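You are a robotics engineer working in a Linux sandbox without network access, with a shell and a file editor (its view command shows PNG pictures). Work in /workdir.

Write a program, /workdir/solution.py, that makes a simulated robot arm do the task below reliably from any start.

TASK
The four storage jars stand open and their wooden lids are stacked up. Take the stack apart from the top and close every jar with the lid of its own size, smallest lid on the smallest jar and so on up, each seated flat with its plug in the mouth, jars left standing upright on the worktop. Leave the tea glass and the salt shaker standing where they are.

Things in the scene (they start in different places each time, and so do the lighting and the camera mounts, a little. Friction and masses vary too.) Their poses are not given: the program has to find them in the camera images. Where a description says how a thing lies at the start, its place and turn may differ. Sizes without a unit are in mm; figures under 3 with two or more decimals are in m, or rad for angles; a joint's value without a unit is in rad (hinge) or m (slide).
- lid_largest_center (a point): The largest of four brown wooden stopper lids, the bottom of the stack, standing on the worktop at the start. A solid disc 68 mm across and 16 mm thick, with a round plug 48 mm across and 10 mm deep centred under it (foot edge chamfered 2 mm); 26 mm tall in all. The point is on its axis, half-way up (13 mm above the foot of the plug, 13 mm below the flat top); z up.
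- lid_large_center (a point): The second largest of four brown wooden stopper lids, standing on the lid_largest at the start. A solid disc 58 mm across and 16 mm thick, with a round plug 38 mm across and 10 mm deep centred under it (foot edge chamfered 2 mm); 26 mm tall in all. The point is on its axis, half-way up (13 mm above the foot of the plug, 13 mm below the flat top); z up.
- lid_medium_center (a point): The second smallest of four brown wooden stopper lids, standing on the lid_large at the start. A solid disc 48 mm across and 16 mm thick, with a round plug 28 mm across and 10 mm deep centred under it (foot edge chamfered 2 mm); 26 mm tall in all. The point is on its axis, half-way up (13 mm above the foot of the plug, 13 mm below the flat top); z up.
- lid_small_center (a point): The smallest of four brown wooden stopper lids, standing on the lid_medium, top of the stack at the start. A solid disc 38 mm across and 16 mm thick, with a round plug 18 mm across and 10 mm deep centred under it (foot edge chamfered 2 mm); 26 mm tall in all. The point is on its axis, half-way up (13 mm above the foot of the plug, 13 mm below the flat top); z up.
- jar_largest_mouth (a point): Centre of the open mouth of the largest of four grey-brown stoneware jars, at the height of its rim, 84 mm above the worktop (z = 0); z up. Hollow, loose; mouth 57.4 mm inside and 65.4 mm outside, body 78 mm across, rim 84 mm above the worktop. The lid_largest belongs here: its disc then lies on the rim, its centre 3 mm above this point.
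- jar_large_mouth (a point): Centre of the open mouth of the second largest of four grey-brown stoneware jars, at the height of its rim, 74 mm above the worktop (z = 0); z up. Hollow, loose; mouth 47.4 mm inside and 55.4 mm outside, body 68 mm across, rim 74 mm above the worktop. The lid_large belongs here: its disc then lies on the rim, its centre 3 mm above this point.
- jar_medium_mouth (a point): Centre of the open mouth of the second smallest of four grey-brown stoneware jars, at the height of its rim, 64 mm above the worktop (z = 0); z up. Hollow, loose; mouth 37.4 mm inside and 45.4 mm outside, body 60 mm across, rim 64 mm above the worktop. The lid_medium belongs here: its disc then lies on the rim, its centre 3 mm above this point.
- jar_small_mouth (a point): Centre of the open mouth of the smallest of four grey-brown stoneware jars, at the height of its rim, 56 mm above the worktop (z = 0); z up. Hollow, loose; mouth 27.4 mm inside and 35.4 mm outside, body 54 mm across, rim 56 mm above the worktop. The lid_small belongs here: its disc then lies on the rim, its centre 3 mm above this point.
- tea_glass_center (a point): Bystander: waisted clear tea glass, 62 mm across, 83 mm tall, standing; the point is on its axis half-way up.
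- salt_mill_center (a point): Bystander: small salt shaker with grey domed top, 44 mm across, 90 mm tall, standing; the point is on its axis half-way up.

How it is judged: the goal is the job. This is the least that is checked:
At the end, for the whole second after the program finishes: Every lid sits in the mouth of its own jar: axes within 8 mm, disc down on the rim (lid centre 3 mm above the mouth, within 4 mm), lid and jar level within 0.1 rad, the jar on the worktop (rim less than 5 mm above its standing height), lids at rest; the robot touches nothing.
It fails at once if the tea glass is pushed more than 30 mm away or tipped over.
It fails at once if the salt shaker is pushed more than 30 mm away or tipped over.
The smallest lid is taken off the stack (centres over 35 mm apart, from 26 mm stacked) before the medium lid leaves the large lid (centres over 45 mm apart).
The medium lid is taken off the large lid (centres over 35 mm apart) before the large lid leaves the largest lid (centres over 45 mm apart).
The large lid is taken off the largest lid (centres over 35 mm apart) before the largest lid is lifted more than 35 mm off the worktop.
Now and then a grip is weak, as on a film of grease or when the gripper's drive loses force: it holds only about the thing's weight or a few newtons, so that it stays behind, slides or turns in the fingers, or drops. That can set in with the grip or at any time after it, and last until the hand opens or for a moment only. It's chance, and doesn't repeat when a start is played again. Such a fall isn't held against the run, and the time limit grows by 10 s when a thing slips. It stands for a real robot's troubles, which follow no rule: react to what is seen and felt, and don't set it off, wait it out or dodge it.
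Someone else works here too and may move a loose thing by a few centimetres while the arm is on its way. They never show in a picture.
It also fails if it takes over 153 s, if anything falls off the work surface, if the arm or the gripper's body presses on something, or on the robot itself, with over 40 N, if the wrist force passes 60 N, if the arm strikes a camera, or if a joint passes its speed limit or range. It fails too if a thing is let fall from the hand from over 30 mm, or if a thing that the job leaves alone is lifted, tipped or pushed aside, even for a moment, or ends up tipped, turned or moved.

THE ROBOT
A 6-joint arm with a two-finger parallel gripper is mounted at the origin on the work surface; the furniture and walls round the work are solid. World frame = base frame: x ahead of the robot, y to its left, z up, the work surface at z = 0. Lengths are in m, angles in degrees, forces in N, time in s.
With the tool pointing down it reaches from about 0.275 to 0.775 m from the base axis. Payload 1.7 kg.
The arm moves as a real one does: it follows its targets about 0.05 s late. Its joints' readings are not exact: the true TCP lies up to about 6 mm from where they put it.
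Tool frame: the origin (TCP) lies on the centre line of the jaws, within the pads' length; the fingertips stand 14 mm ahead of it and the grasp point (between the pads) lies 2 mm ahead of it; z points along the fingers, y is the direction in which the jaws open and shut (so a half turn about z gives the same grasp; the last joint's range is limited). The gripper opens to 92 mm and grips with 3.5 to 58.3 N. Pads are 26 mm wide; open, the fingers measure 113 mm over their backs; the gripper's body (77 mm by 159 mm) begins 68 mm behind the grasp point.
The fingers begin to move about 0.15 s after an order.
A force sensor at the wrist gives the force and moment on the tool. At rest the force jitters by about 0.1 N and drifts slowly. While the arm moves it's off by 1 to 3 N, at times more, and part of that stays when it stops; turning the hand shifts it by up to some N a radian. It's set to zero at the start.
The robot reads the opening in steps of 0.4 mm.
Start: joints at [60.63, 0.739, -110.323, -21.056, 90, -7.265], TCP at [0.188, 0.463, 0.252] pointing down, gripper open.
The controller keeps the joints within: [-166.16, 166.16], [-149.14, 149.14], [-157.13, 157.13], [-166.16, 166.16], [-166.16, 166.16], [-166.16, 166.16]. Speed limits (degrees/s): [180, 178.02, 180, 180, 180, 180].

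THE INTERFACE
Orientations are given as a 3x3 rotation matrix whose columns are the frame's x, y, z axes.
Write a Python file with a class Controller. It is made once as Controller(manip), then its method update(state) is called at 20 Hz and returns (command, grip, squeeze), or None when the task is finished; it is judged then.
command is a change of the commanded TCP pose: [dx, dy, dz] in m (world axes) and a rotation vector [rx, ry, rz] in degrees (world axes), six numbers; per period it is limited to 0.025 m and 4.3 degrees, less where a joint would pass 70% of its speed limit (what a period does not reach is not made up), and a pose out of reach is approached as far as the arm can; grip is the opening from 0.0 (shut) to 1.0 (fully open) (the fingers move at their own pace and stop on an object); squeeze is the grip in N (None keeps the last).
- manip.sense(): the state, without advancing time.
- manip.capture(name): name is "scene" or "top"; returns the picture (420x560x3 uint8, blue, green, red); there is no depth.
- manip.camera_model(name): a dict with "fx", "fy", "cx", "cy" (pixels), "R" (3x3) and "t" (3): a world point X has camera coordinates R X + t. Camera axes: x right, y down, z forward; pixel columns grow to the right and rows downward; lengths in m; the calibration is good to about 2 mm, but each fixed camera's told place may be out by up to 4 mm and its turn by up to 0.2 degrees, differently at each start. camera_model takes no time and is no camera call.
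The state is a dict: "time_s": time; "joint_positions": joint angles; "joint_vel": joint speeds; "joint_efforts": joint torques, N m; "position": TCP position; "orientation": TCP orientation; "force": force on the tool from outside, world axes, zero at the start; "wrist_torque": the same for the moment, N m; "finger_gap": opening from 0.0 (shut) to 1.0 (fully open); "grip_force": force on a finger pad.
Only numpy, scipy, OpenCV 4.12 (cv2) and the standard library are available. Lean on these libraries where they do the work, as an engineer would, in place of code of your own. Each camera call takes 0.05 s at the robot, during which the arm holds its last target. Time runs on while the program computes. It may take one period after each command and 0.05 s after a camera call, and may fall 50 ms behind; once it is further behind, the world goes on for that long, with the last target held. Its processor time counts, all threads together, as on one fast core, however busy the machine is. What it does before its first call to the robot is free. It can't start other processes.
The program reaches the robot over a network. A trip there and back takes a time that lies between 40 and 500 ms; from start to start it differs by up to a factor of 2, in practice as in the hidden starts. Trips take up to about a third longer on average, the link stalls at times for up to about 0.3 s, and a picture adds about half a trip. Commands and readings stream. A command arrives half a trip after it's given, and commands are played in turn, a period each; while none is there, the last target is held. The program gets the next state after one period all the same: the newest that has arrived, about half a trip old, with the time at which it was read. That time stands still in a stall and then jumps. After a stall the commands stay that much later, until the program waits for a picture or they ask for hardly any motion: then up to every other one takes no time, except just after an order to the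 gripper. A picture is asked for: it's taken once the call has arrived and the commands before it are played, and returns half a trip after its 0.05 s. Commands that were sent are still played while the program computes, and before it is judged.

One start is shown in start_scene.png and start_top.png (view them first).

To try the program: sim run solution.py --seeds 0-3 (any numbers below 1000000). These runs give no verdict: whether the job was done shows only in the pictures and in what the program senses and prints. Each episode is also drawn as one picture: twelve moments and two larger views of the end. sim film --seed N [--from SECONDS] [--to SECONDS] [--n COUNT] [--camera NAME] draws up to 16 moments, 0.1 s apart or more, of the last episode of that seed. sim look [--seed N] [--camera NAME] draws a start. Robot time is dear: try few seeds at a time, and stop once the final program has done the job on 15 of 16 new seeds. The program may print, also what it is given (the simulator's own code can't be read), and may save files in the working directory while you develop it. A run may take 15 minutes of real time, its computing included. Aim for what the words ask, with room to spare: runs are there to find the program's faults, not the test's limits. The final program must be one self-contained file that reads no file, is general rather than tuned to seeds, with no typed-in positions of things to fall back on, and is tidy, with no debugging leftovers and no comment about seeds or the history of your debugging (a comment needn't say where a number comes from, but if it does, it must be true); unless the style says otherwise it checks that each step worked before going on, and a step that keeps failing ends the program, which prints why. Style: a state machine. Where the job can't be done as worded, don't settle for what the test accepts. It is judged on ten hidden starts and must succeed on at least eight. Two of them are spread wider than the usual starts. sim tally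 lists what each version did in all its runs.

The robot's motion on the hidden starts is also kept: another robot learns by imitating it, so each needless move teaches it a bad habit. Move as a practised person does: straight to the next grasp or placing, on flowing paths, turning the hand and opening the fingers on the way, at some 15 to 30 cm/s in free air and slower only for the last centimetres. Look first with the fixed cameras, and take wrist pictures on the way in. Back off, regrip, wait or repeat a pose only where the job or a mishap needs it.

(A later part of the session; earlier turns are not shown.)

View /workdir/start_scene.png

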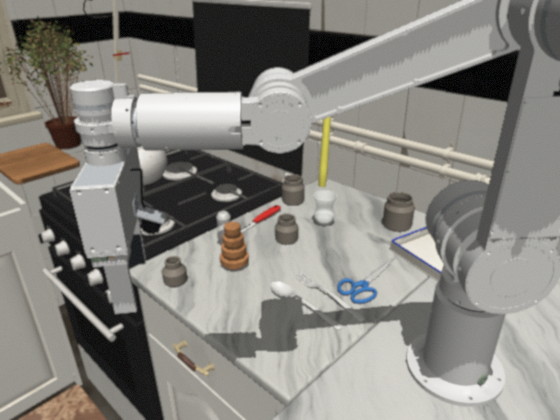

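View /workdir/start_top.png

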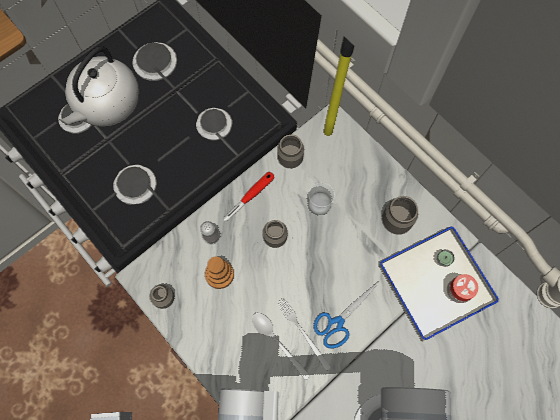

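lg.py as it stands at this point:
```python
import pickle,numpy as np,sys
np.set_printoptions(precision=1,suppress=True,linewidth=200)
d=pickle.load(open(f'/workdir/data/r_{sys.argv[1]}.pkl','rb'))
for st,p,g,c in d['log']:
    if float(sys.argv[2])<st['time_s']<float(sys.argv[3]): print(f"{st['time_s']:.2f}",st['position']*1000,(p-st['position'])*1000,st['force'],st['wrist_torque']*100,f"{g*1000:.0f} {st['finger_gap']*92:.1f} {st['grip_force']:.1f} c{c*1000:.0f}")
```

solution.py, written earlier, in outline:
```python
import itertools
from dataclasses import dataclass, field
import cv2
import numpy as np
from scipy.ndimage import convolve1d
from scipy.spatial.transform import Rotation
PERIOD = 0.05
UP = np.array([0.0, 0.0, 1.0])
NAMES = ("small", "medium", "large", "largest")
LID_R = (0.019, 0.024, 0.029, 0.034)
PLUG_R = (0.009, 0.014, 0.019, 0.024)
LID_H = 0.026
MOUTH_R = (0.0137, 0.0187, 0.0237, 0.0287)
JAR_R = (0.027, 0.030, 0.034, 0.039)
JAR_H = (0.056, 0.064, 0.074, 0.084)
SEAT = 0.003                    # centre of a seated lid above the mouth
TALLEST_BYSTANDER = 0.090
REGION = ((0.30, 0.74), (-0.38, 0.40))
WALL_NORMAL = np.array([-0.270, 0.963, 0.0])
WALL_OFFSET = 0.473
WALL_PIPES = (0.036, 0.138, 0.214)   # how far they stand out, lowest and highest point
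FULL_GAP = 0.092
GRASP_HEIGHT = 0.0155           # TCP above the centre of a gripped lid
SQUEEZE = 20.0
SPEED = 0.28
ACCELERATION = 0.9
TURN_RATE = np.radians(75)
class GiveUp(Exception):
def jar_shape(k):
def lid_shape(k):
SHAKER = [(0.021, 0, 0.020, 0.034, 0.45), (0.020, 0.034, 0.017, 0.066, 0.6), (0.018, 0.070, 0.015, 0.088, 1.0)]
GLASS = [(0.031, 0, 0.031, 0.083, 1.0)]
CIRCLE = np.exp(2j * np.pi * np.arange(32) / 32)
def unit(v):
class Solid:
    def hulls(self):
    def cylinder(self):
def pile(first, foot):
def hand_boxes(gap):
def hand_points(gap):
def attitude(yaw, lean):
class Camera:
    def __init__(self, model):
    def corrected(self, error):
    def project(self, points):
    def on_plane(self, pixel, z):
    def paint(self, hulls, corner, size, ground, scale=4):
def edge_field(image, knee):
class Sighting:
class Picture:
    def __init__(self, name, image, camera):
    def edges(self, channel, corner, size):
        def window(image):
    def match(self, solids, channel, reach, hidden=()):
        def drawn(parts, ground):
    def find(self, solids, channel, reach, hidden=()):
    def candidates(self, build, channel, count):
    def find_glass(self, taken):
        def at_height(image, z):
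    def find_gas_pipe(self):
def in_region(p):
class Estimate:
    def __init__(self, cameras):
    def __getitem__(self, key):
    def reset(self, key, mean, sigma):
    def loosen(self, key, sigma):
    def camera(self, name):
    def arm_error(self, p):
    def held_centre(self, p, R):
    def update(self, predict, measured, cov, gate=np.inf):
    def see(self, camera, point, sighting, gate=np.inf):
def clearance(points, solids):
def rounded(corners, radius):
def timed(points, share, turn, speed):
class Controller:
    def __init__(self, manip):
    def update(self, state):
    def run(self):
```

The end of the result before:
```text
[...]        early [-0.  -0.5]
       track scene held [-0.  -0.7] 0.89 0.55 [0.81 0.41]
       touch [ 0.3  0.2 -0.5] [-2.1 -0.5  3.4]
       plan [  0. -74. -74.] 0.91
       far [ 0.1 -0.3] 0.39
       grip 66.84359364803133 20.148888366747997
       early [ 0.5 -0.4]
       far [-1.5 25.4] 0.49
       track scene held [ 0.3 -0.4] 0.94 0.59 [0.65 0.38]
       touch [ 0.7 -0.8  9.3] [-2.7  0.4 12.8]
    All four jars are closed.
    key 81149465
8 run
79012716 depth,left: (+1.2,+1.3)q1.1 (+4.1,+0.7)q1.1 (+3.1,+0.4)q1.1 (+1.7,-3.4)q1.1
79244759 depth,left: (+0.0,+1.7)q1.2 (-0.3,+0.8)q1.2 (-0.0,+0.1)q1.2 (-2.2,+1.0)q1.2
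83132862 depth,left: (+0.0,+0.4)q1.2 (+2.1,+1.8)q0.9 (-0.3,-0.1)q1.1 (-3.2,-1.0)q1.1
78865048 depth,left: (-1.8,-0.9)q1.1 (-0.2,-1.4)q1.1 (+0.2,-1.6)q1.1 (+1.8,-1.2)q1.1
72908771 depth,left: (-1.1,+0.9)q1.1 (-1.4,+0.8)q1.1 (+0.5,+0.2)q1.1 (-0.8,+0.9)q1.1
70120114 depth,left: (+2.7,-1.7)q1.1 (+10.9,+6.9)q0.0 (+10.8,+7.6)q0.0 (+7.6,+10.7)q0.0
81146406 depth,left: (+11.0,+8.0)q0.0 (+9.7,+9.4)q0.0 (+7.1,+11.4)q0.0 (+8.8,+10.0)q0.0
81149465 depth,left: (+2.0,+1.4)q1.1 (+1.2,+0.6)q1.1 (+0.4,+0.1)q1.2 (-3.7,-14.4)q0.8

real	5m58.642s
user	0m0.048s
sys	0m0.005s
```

```bash
cd /workdir; python3 lg.py 70120114 11.2 12.7; echo; python3 lg.py 81146406 4.6 6.3; grep -A70 "^seed 9" run2.txt | tail -24; sim tally; python3 - <<'E'
import pickle,numpy as np,cv2
L=lambda k:pickle.load(open(f'data/r_{k}.pkl','rb'))['pics']
a,b,c=L(70120114),L(81146406),L(81149465)
f=lambda p:cv2.resize(p[1][110:340,130:440],None,fx=2,fy=2,interpolation=cv2.INTER_CUBIC)
cv2.imwrite('pics/z.png',np.vstack([np.hstack([f(a[-2]),f(b[-2]),f(c[-4])]),np.hstack([f(a[-1]),f(b[-1]),f(c[-3])]),np.hstack([f(c[-7]),f(c[-6]),f(c[-1])])]))
E
```

View /workdir/pics/z.png

```text
11.22 [514.7 -78.8  85.8] [ 0.1 -0.1 -5.2] [-1.8 -1.6 -0.5] [-3.4  1.7 -1.5] 74 74.0 0.0 c0
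11.27 [514.3 -78.7  82.7] [ 0.4 -0.3 -2.1] [-1.1 -1.4  0.4] [-4.   1.2 -0.7] 0 74.0 0.0 c0
11.31 [514.2 -78.6  81.1] [ 0.6 -0.3 -0.4] [-0.8 -1.6 -0.2] [-4.5  0.5 -1.5] 0 74.0 0.0 c1
11.37 [514.3 -78.7  80.2] [ 0.5 -0.3  0.7] [-0.5 -1.1 -0.5] [-4.3 -0.1 -1.2] 0 74.0 0.0 c27
11.83 [514.6 -78.7  80.3] [ 0.2 -0.3  1.3] [-0.2 -1.3  0.1] [-3.7  0.8 -1. ] 0 46.8 20.0 c0
11.87 [514.6 -78.7  80.3] [ 0.2 -0.3  3.1] [-0.4 -1.4  0.1] [-4.1  0.3 -1.4] 0 46.8 20.0 c0
11.93 [514.6 -78.7  80.3] [ 0.2 -0.3  6.5] [-0.1 -1.4 -0. ] [-4.6  1.3 -1.7] 0 47.2 4.7 c0
11.93 [514.6 -78.7  80.3] [ 0.2 -0.3 11.9] [-0.1 -1.4 -0. ] [-4.6  1.3 -1.7] 0 47.2 4.7 c0
12.03 [514.8 -78.7  81. ] [-0.1  0.1 18.6] [-0.5 -1.1 -0.5] [-6.   0.7 -2.1] 0 47.6 0.9 c0
12.06 [514.7 -78.7  81.5] [-0.2  1.2 26.9] [-0.2 -1.1 -0.6] [-5.1 -0.2 -1.9] 0 47.6 0.9 c0
12.12 [513.9 -78.5  83.5] [ 0.   3.5 33.9] [ 0. -1. -0.] [-3.8 -2.2 -1.5] 0 47.6 0.8 c0
12.15 [513.4 -78.4  84.8] [-0.3  7.8 40.6] [-0.7 -0.8 -0.9] [-3.1 -0.5 -2.1] 0 47.6 0.8 c0
12.22 [512.4 -78.1  92.4] [ 0.6  7.5 33.3] [ 0.2 -0.7 -0.1] [-3.   0.2 -1.4] 0 22.8 0.0 c0
12.28 [512.2 -78.  100.5] [ 0.8  7.4 25.9] [ 0.1 -1.6 -1. ] [-7.6  1.  -1.6] 0 8.0 0.0 c0
12.32 [512.3 -77.4 108.5] [ 0.7  6.9 19.7] [-0.1 -1.4 -0.8] [-8.6 -0.1 -1.8] 0 3.2 0.0 c0
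12.37 [512.4 -75.1 118.7] [ 0.2  5.2 12.6] [-0.4 -1.1 -0.3] [-8.7  0.5 -2. ] 0 1.2 0.0 c0
12.43 [513.7 -72.  129.6] [-2.2  3.9  5.9] [-1.5 -1.   1.8] [ 1.5  1.2 -0.3] 0 0.4 0.0 c0
12.47 [514.5 -71.6 131.8] [-5.3  7.3  8.4] [-0.5 -1.3  1.8] [-2.8 -1.6 -1.6] 0 0.4 0.0 c0
12.53 [513.7 -71.4 130.9] [-8.2 13.2 13.8] [-0.5 -1.7  0.1] [-3.9  0.4 -1.1] 0 0.4 0.0 c0
12.57 [512.1 -70.8 129.5] [-11.7  21.   19.1] [-0.4 -2.2 -1. ] [-5.2  0.1 -1.3] 0 0.4 0.0 c0
12.63 [510.2 -69.1 130.4] [-15.9  29.4  21.5] [-0.  -0.9 -2.2] [-8.6  1.2 -1. ] 0 0.4 0.0 c0
12.68 [509.3 -66.4 135.1] [-21.8  37.8  19.7] [ 0.4 -1.3 -0.7] [-10.4  -2.3  -0.6] 0 0.4 0.0 c0

4.65 [ 529.5 -149.3  129.7] [ -1.    0.  -15.6] [-0.4  2.9  0.5] [-1.1 -0.3 -2.5] 64 64.0 0.0 c0
4.72 [ 529.7 -149.4  127.5] [ -1.2   0.2 -16.5] [-0.7  2.6  0.2] [-1.3 -0.2 -2.2] 64 64.0 0.0 c0
4.77 [ 529.6 -149.4  124.2] [ -1.    0.1 -15.5] [-0.1  3.   0. ] [-0.4 -0.  -2. ] 64 64.0 0.0 c0
4.81 [ 529.3 -149.3  120.8] [ -0.8   0.  -13.5] [-0.1  3.1 -0.1] [-1.1 -0.4 -2. ] 64 64.0 0.0 c0
4.86 [ 528.8 -149.1  116.3] [-0.3 -0.2 -9.6] [0.4 3.2 1.4] [-1.4 -0.8 -1.7] 64 64.0 0.0 c0
4.92 [ 528.2 -148.8  111.6] [ 0.3 -0.4 -5.1] [-0.5  3.5 -0.1] [ 0.   0.  -2.1] 64 64.0 0.0 c1
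4.97 [ 528.1 -148.8  108.6] [ 0.5 -0.5 -2.1] [-1.   2.6  0.2] [-0.4  0.1 -2.1] 0 64.0 0.0 c0
5.02 [ 528.  -148.8  106.7] [ 0.5 -0.5 -0.2] [-0.7  2.4 -0.3] [-0.8 -0.7 -1.1] 0 64.0 0.0 c0
5.07 [ 528.1 -148.8  105.8] [ 0.5 -0.5  0.7] [-0.6  2.8 -0.4] [-0.9 -1.2 -1.7] 0 64.0 0.0 c21
5.35 [ 528.3 -148.9  105.9] [ 0.3 -0.4  0.6] [-0.4  2.7  0.1] [-1.4 -0.3 -1.2] 0 45.6 0.0 c0
5.40 [ 528.3 -148.9  105.9] [ 0.3 -0.4  0.8] [-0.6  2.6  0.2] [-1.3  0.6 -1.8] 0 37.2 20.0 c6
5.42 [ 528.3 -148.9  105.9] [ 0.3 -0.4  1.6] [-0.4  2.5  0.1] [-1.1 -1.2 -1.9] 0 36.8 20.0 c0
5.50 [ 528.3 -148.9  105.9] [ 0.3 -0.4  3.4] [-0.2  2.7  0.1] [-0.1 -0.5 -1. ] 0 36.8 20.0 c0
5.53 [ 528.3 -148.9  105.9] [ 0.3 -0.2  6.8] [-0.4  2.7  0.2] [ 0.  -0.9 -2. ] 0 36.8 20.0 c0
5.59 [ 528.3 -148.9  105.9] [ 0.2  0.7 11.7] [-0.3  2.8  0.2] [-0.  -0.7 -1.5] 0 37.2 15.0 c1
5.65 [ 528.4 -148.9  106.2] [-0.1  3.  17.1] [-0.7  2.5 -0.5] [-0.1 -0.4 -1.9] 0 37.6 2.0 c0
5.70 [ 528.2 -148.9  107.1] [-0.3  7.4 21.8] [-0.2  2.6 -0.8] [-1.9 -3.1 -2.2] 0 37.6 0.9 c0
5.73 [ 527.7 -148.7  108. ] [-0.3 14.4 25.4] [-0.9  2.9 -1. ] [-0.7 -1.8 -2.4] 0 37.6 0.8 c1
5.80 [ 526.8 -148.3  112.1] [-0.1 23.8 24.1] [ 0.2  4.1 -0.8] [-1.3 -0.5 -1.3] 0 36.8 0.0 c0
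5.84 [ 526.6 -148.2  116.8] [ 0.1 23.6 19.7] [-0.7  2.8 -0.6] [-5.4 -0.1 -0.9] 0 19.6 0.0 c4
5.88 [ 526.7 -147.2  122.5] [-0.  22.7 14.7] [-0.8  2.4 -0.6] [-7.1 -1.1 -1.7] 0 8.0 0.0 c0
5.94 [ 527.3 -142.8  130.8] [-0.6 18.3  8.3] [-0.6  1.6  0.4] [-8.2  0.9 -2.4] 0 2.4 0.0 c0
5.99 [ 528.2 -135.8  137.3] [-2.  12.1  4.9] [ 1.2  0.3 -0.4] [-7.6 -2.2 -1.9] 0 0.8 0.0 c0
6.05 [ 528.5 -127.9  141.5] [-3.4  6.1  4.9] [-1.4  3.4  0.5] [13.4 -0.3 -0.8] 0 0.4 0.0 c0
6.09 [ 528.1 -126.   141.8] [-5.2  8.1  9.2] [-0.9  3.   0.7] [ 4.9 -0.  -1.9] 0 0.4 0.0 c0
6.14 [ 527.2 -125.5  140.9] [-8.  14.  14.5] [-0.3  2.1  0.4] [-3.  -1.7 -1.8] 0 0.4 0.0 c0
6.18 [ 526.  -125.1  139.9] [-11.9  22.3  19. ] [-0.2  3.2 -0.1] [-1.4 -1.4 -1.8] 0 0.4 0.0 c0
6.25 [ 524.1 -123.7  141.3] [-16.   31.3  20.6] [-1.   2.4 -0.9] [-4.4  0.1 -0.7] 0 0.4 0.0 c0
      [20.29] pic13 top
       track top 2 [-0.6  0.7] 1.1 0.2 [0.38 0.47]
       grip 57.63758973243421 16.094078101729583
      [22.12] pic14 scene
       early [-0.  -0.5]
      [22.58] pic15 scene
       track scene 2 [-0.1  0.1] 0.81 0.85 [0.3  0.32]
       track scene held [-0.  -0.7] 0.89 0.55 [0.81 0.41]
       touch [ 0.3  0.2 -0.5] [-2.1 -0.5  3.4]
      [24.17] pic16 top
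       track top lid [-0.3  0.5] 1.21 1.0 [0.32 0.33]
       plan [  0. -74. -74.] 0.91
      [25.93] pic17 scene
       track scene lid [-0.1  0.1] 1.29 0.85 [0.39 0.32]
       track scene 3 [ 0.1 -0.3] 0.39 1.0 [0.32 0.33]
       far [ 0.1 -0.3] 0.39
      [26.92] pic18 top
       track top 3 [-0.1 -0.1] 1.04 1.0 [0.28 0.28]
       grip 66.84359364803133 20.148888366747997
      [29.20] pic19 scene
       early [ 0.5 -0.4]
--
seed 9 drawn, picture: /workdir/pics/film_26_9.png
8 run
version 1, probe.py: 16 runs, on seeds 0-15; peak wrist force 0 N, highest fall 0 mm, largest shift of a thing to be left alone 3 mm
version 2, dev.py: 2 runs, on seeds 0-1; peak wrist force 14 N, highest fall 0 mm, largest shift of a thing to be left alone 2 mm
version 3, dev.py: 8 runs, on seeds 2-9; peak wrist force 22 N, highest fall 0 mm, largest shift of a thing to be left alone 2 mm
The program as it stands hasn't run.
```

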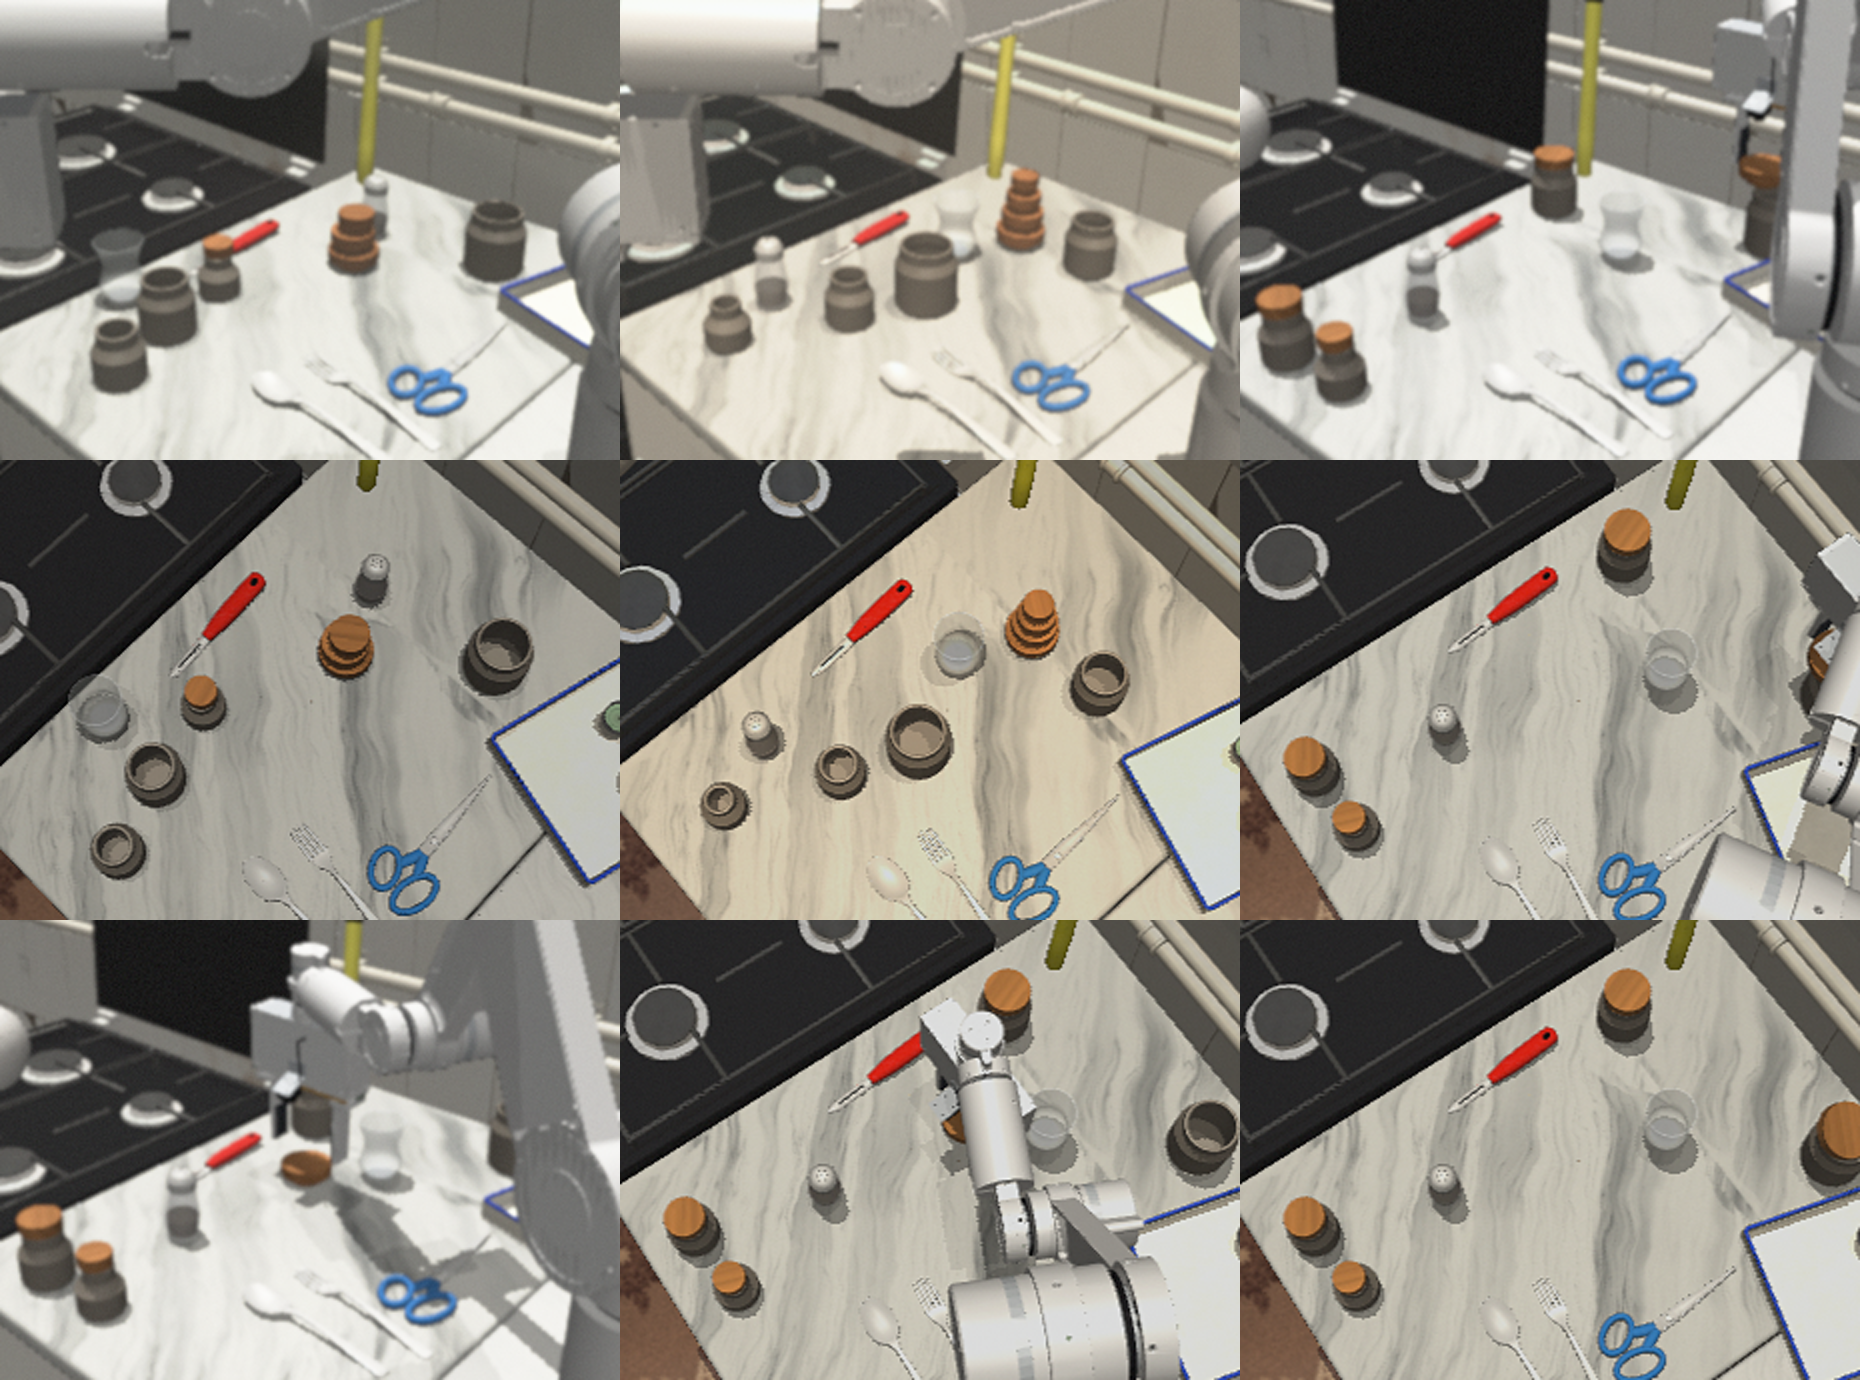

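```bash
cd /workdir; cat > kin.py <<'E'
import pickle,glob,numpy as np,cv2
from scipy.optimize import least_squares
from solution import *
Q=[];P=[];RR=[]
for f in glob.glob('data/r_*.pkl'):
    for l in pickle.load(open(f,'rb'))['log'][::9]: Q.append(l[0]['joint_positions']);P.append(l[0]['position']);RR.append(l[0]['orientation'])
Q=np.radians(Q);P=np.array(P);RR=np.array(RR)
print(np.degrees(Q).min(0).round(),np.degrees(Q).max(0).round())
def pts(x,q,R):
    d1,a2,a3,d5,d6,d4,a1=x
    o=np.array([np.cos(q[0]),np.sin(q[0]),0]); n=np.array([-o[1],o[0],0]); f=lambda a:o*np.sin(a)+UP*np.cos(a)
    s=d1*UP+a1*o; e=s+a2*f(q[1]); w=e+a3*f(q[1]-q[2]); c=w+d5*f(q[1]-q[2]+q[3])+d4*n
    return s,e,w,c,c+d6*R[:,2],n
r=least_squares(lambda x:np.concatenate([pts(x,q,R)[4]-p for q,p,R in zip(Q,P,RR)]),[.2,.35,.3,.17,.25,.06,0]); print(r.x.round(4),abs(r.fun).max())
d=pickle.load(open('data/r_81149465.pkl','rb')); ims=[]
for l in d['log']:
    if 28.1<l[0]['time_s']<28.5: print(l[0]['time_s'],np.linalg.norm(l[0]['position'][:2]-[.411,-.295]),l[0]['position'][2])
for key,t,j in((79012716,3.6,(.636,-.132)),(79244759,2.1,(.549,.272)),(81146406,3.0,(.448,.029))):
    l=min(pickle.load(open(f'data/r_{key}.pkl','rb'))['log'],key=lambda l:abs(l[0]['time_s']-t)); print(np.linalg.norm(l[0]['position'][:2]-j),l[0]['position'][2])
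for i in (17,20,18,21):
    nme,im,st=d['pics'][i]; cam=Camera(d['cams'][nme]); im=cv2.resize(im,None,fx=1.7,fy=1.7)
    s,e,w,c,t,n=pts(r.x,np.radians(st['joint_positions']),st['orientation'])
    px=lambda p:tuple((cam.project(p)*1.7).astype(int).tolist())
    for a,b in((0*UP,s),(s,e),(e,w),(w,w+n*r.x[5]),(w+n*r.x[5],c),(c,t)): cv2.line(im,px(a),px(b),(0,0,255),1)
    for p in (s,e,w):
        for k in range(-4,4): cv2.circle(im,px(p+n*.04*k),2,(0,255,0) if k else (255,0,0),-1)
    ims.append(im)
cv2.imwrite('pics/z.png',np.vstack([np.hstack(ims[:2]),np.hstack(ims[2:])]))
E
python3 kin.py
```

View /workdir/pics/z.png

```text
[ -43.  -39. -147.  -86.   74.   -9.] [ 66.  54. -78.  -7.  90. 134.]
[0.2596 0.3156 0.3135 0.1993 0.21   0.0632 0.    ] 3.5124403385822234e-11
28.1167 0.20562436993716898 0.1411361740028339
28.1583 0.1939872818535172 0.14077322709148846
28.2 0.18243433483658533 0.1406994489713972
28.2667 0.16403589921826192 0.14081928291405785
28.3083 0.15255783141893897 0.1409141626038859
28.35 0.14108217791179026 0.14096194622034597
28.4083 0.12502737391911475 0.14101081081213088
28.4583 0.11126585245395543 0.14101707097065597
0.13876421737344824 0.15299498196677233
0.2318285189831723 0.21936966916657713
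0.08419959222528833 0.18691161220742844
```

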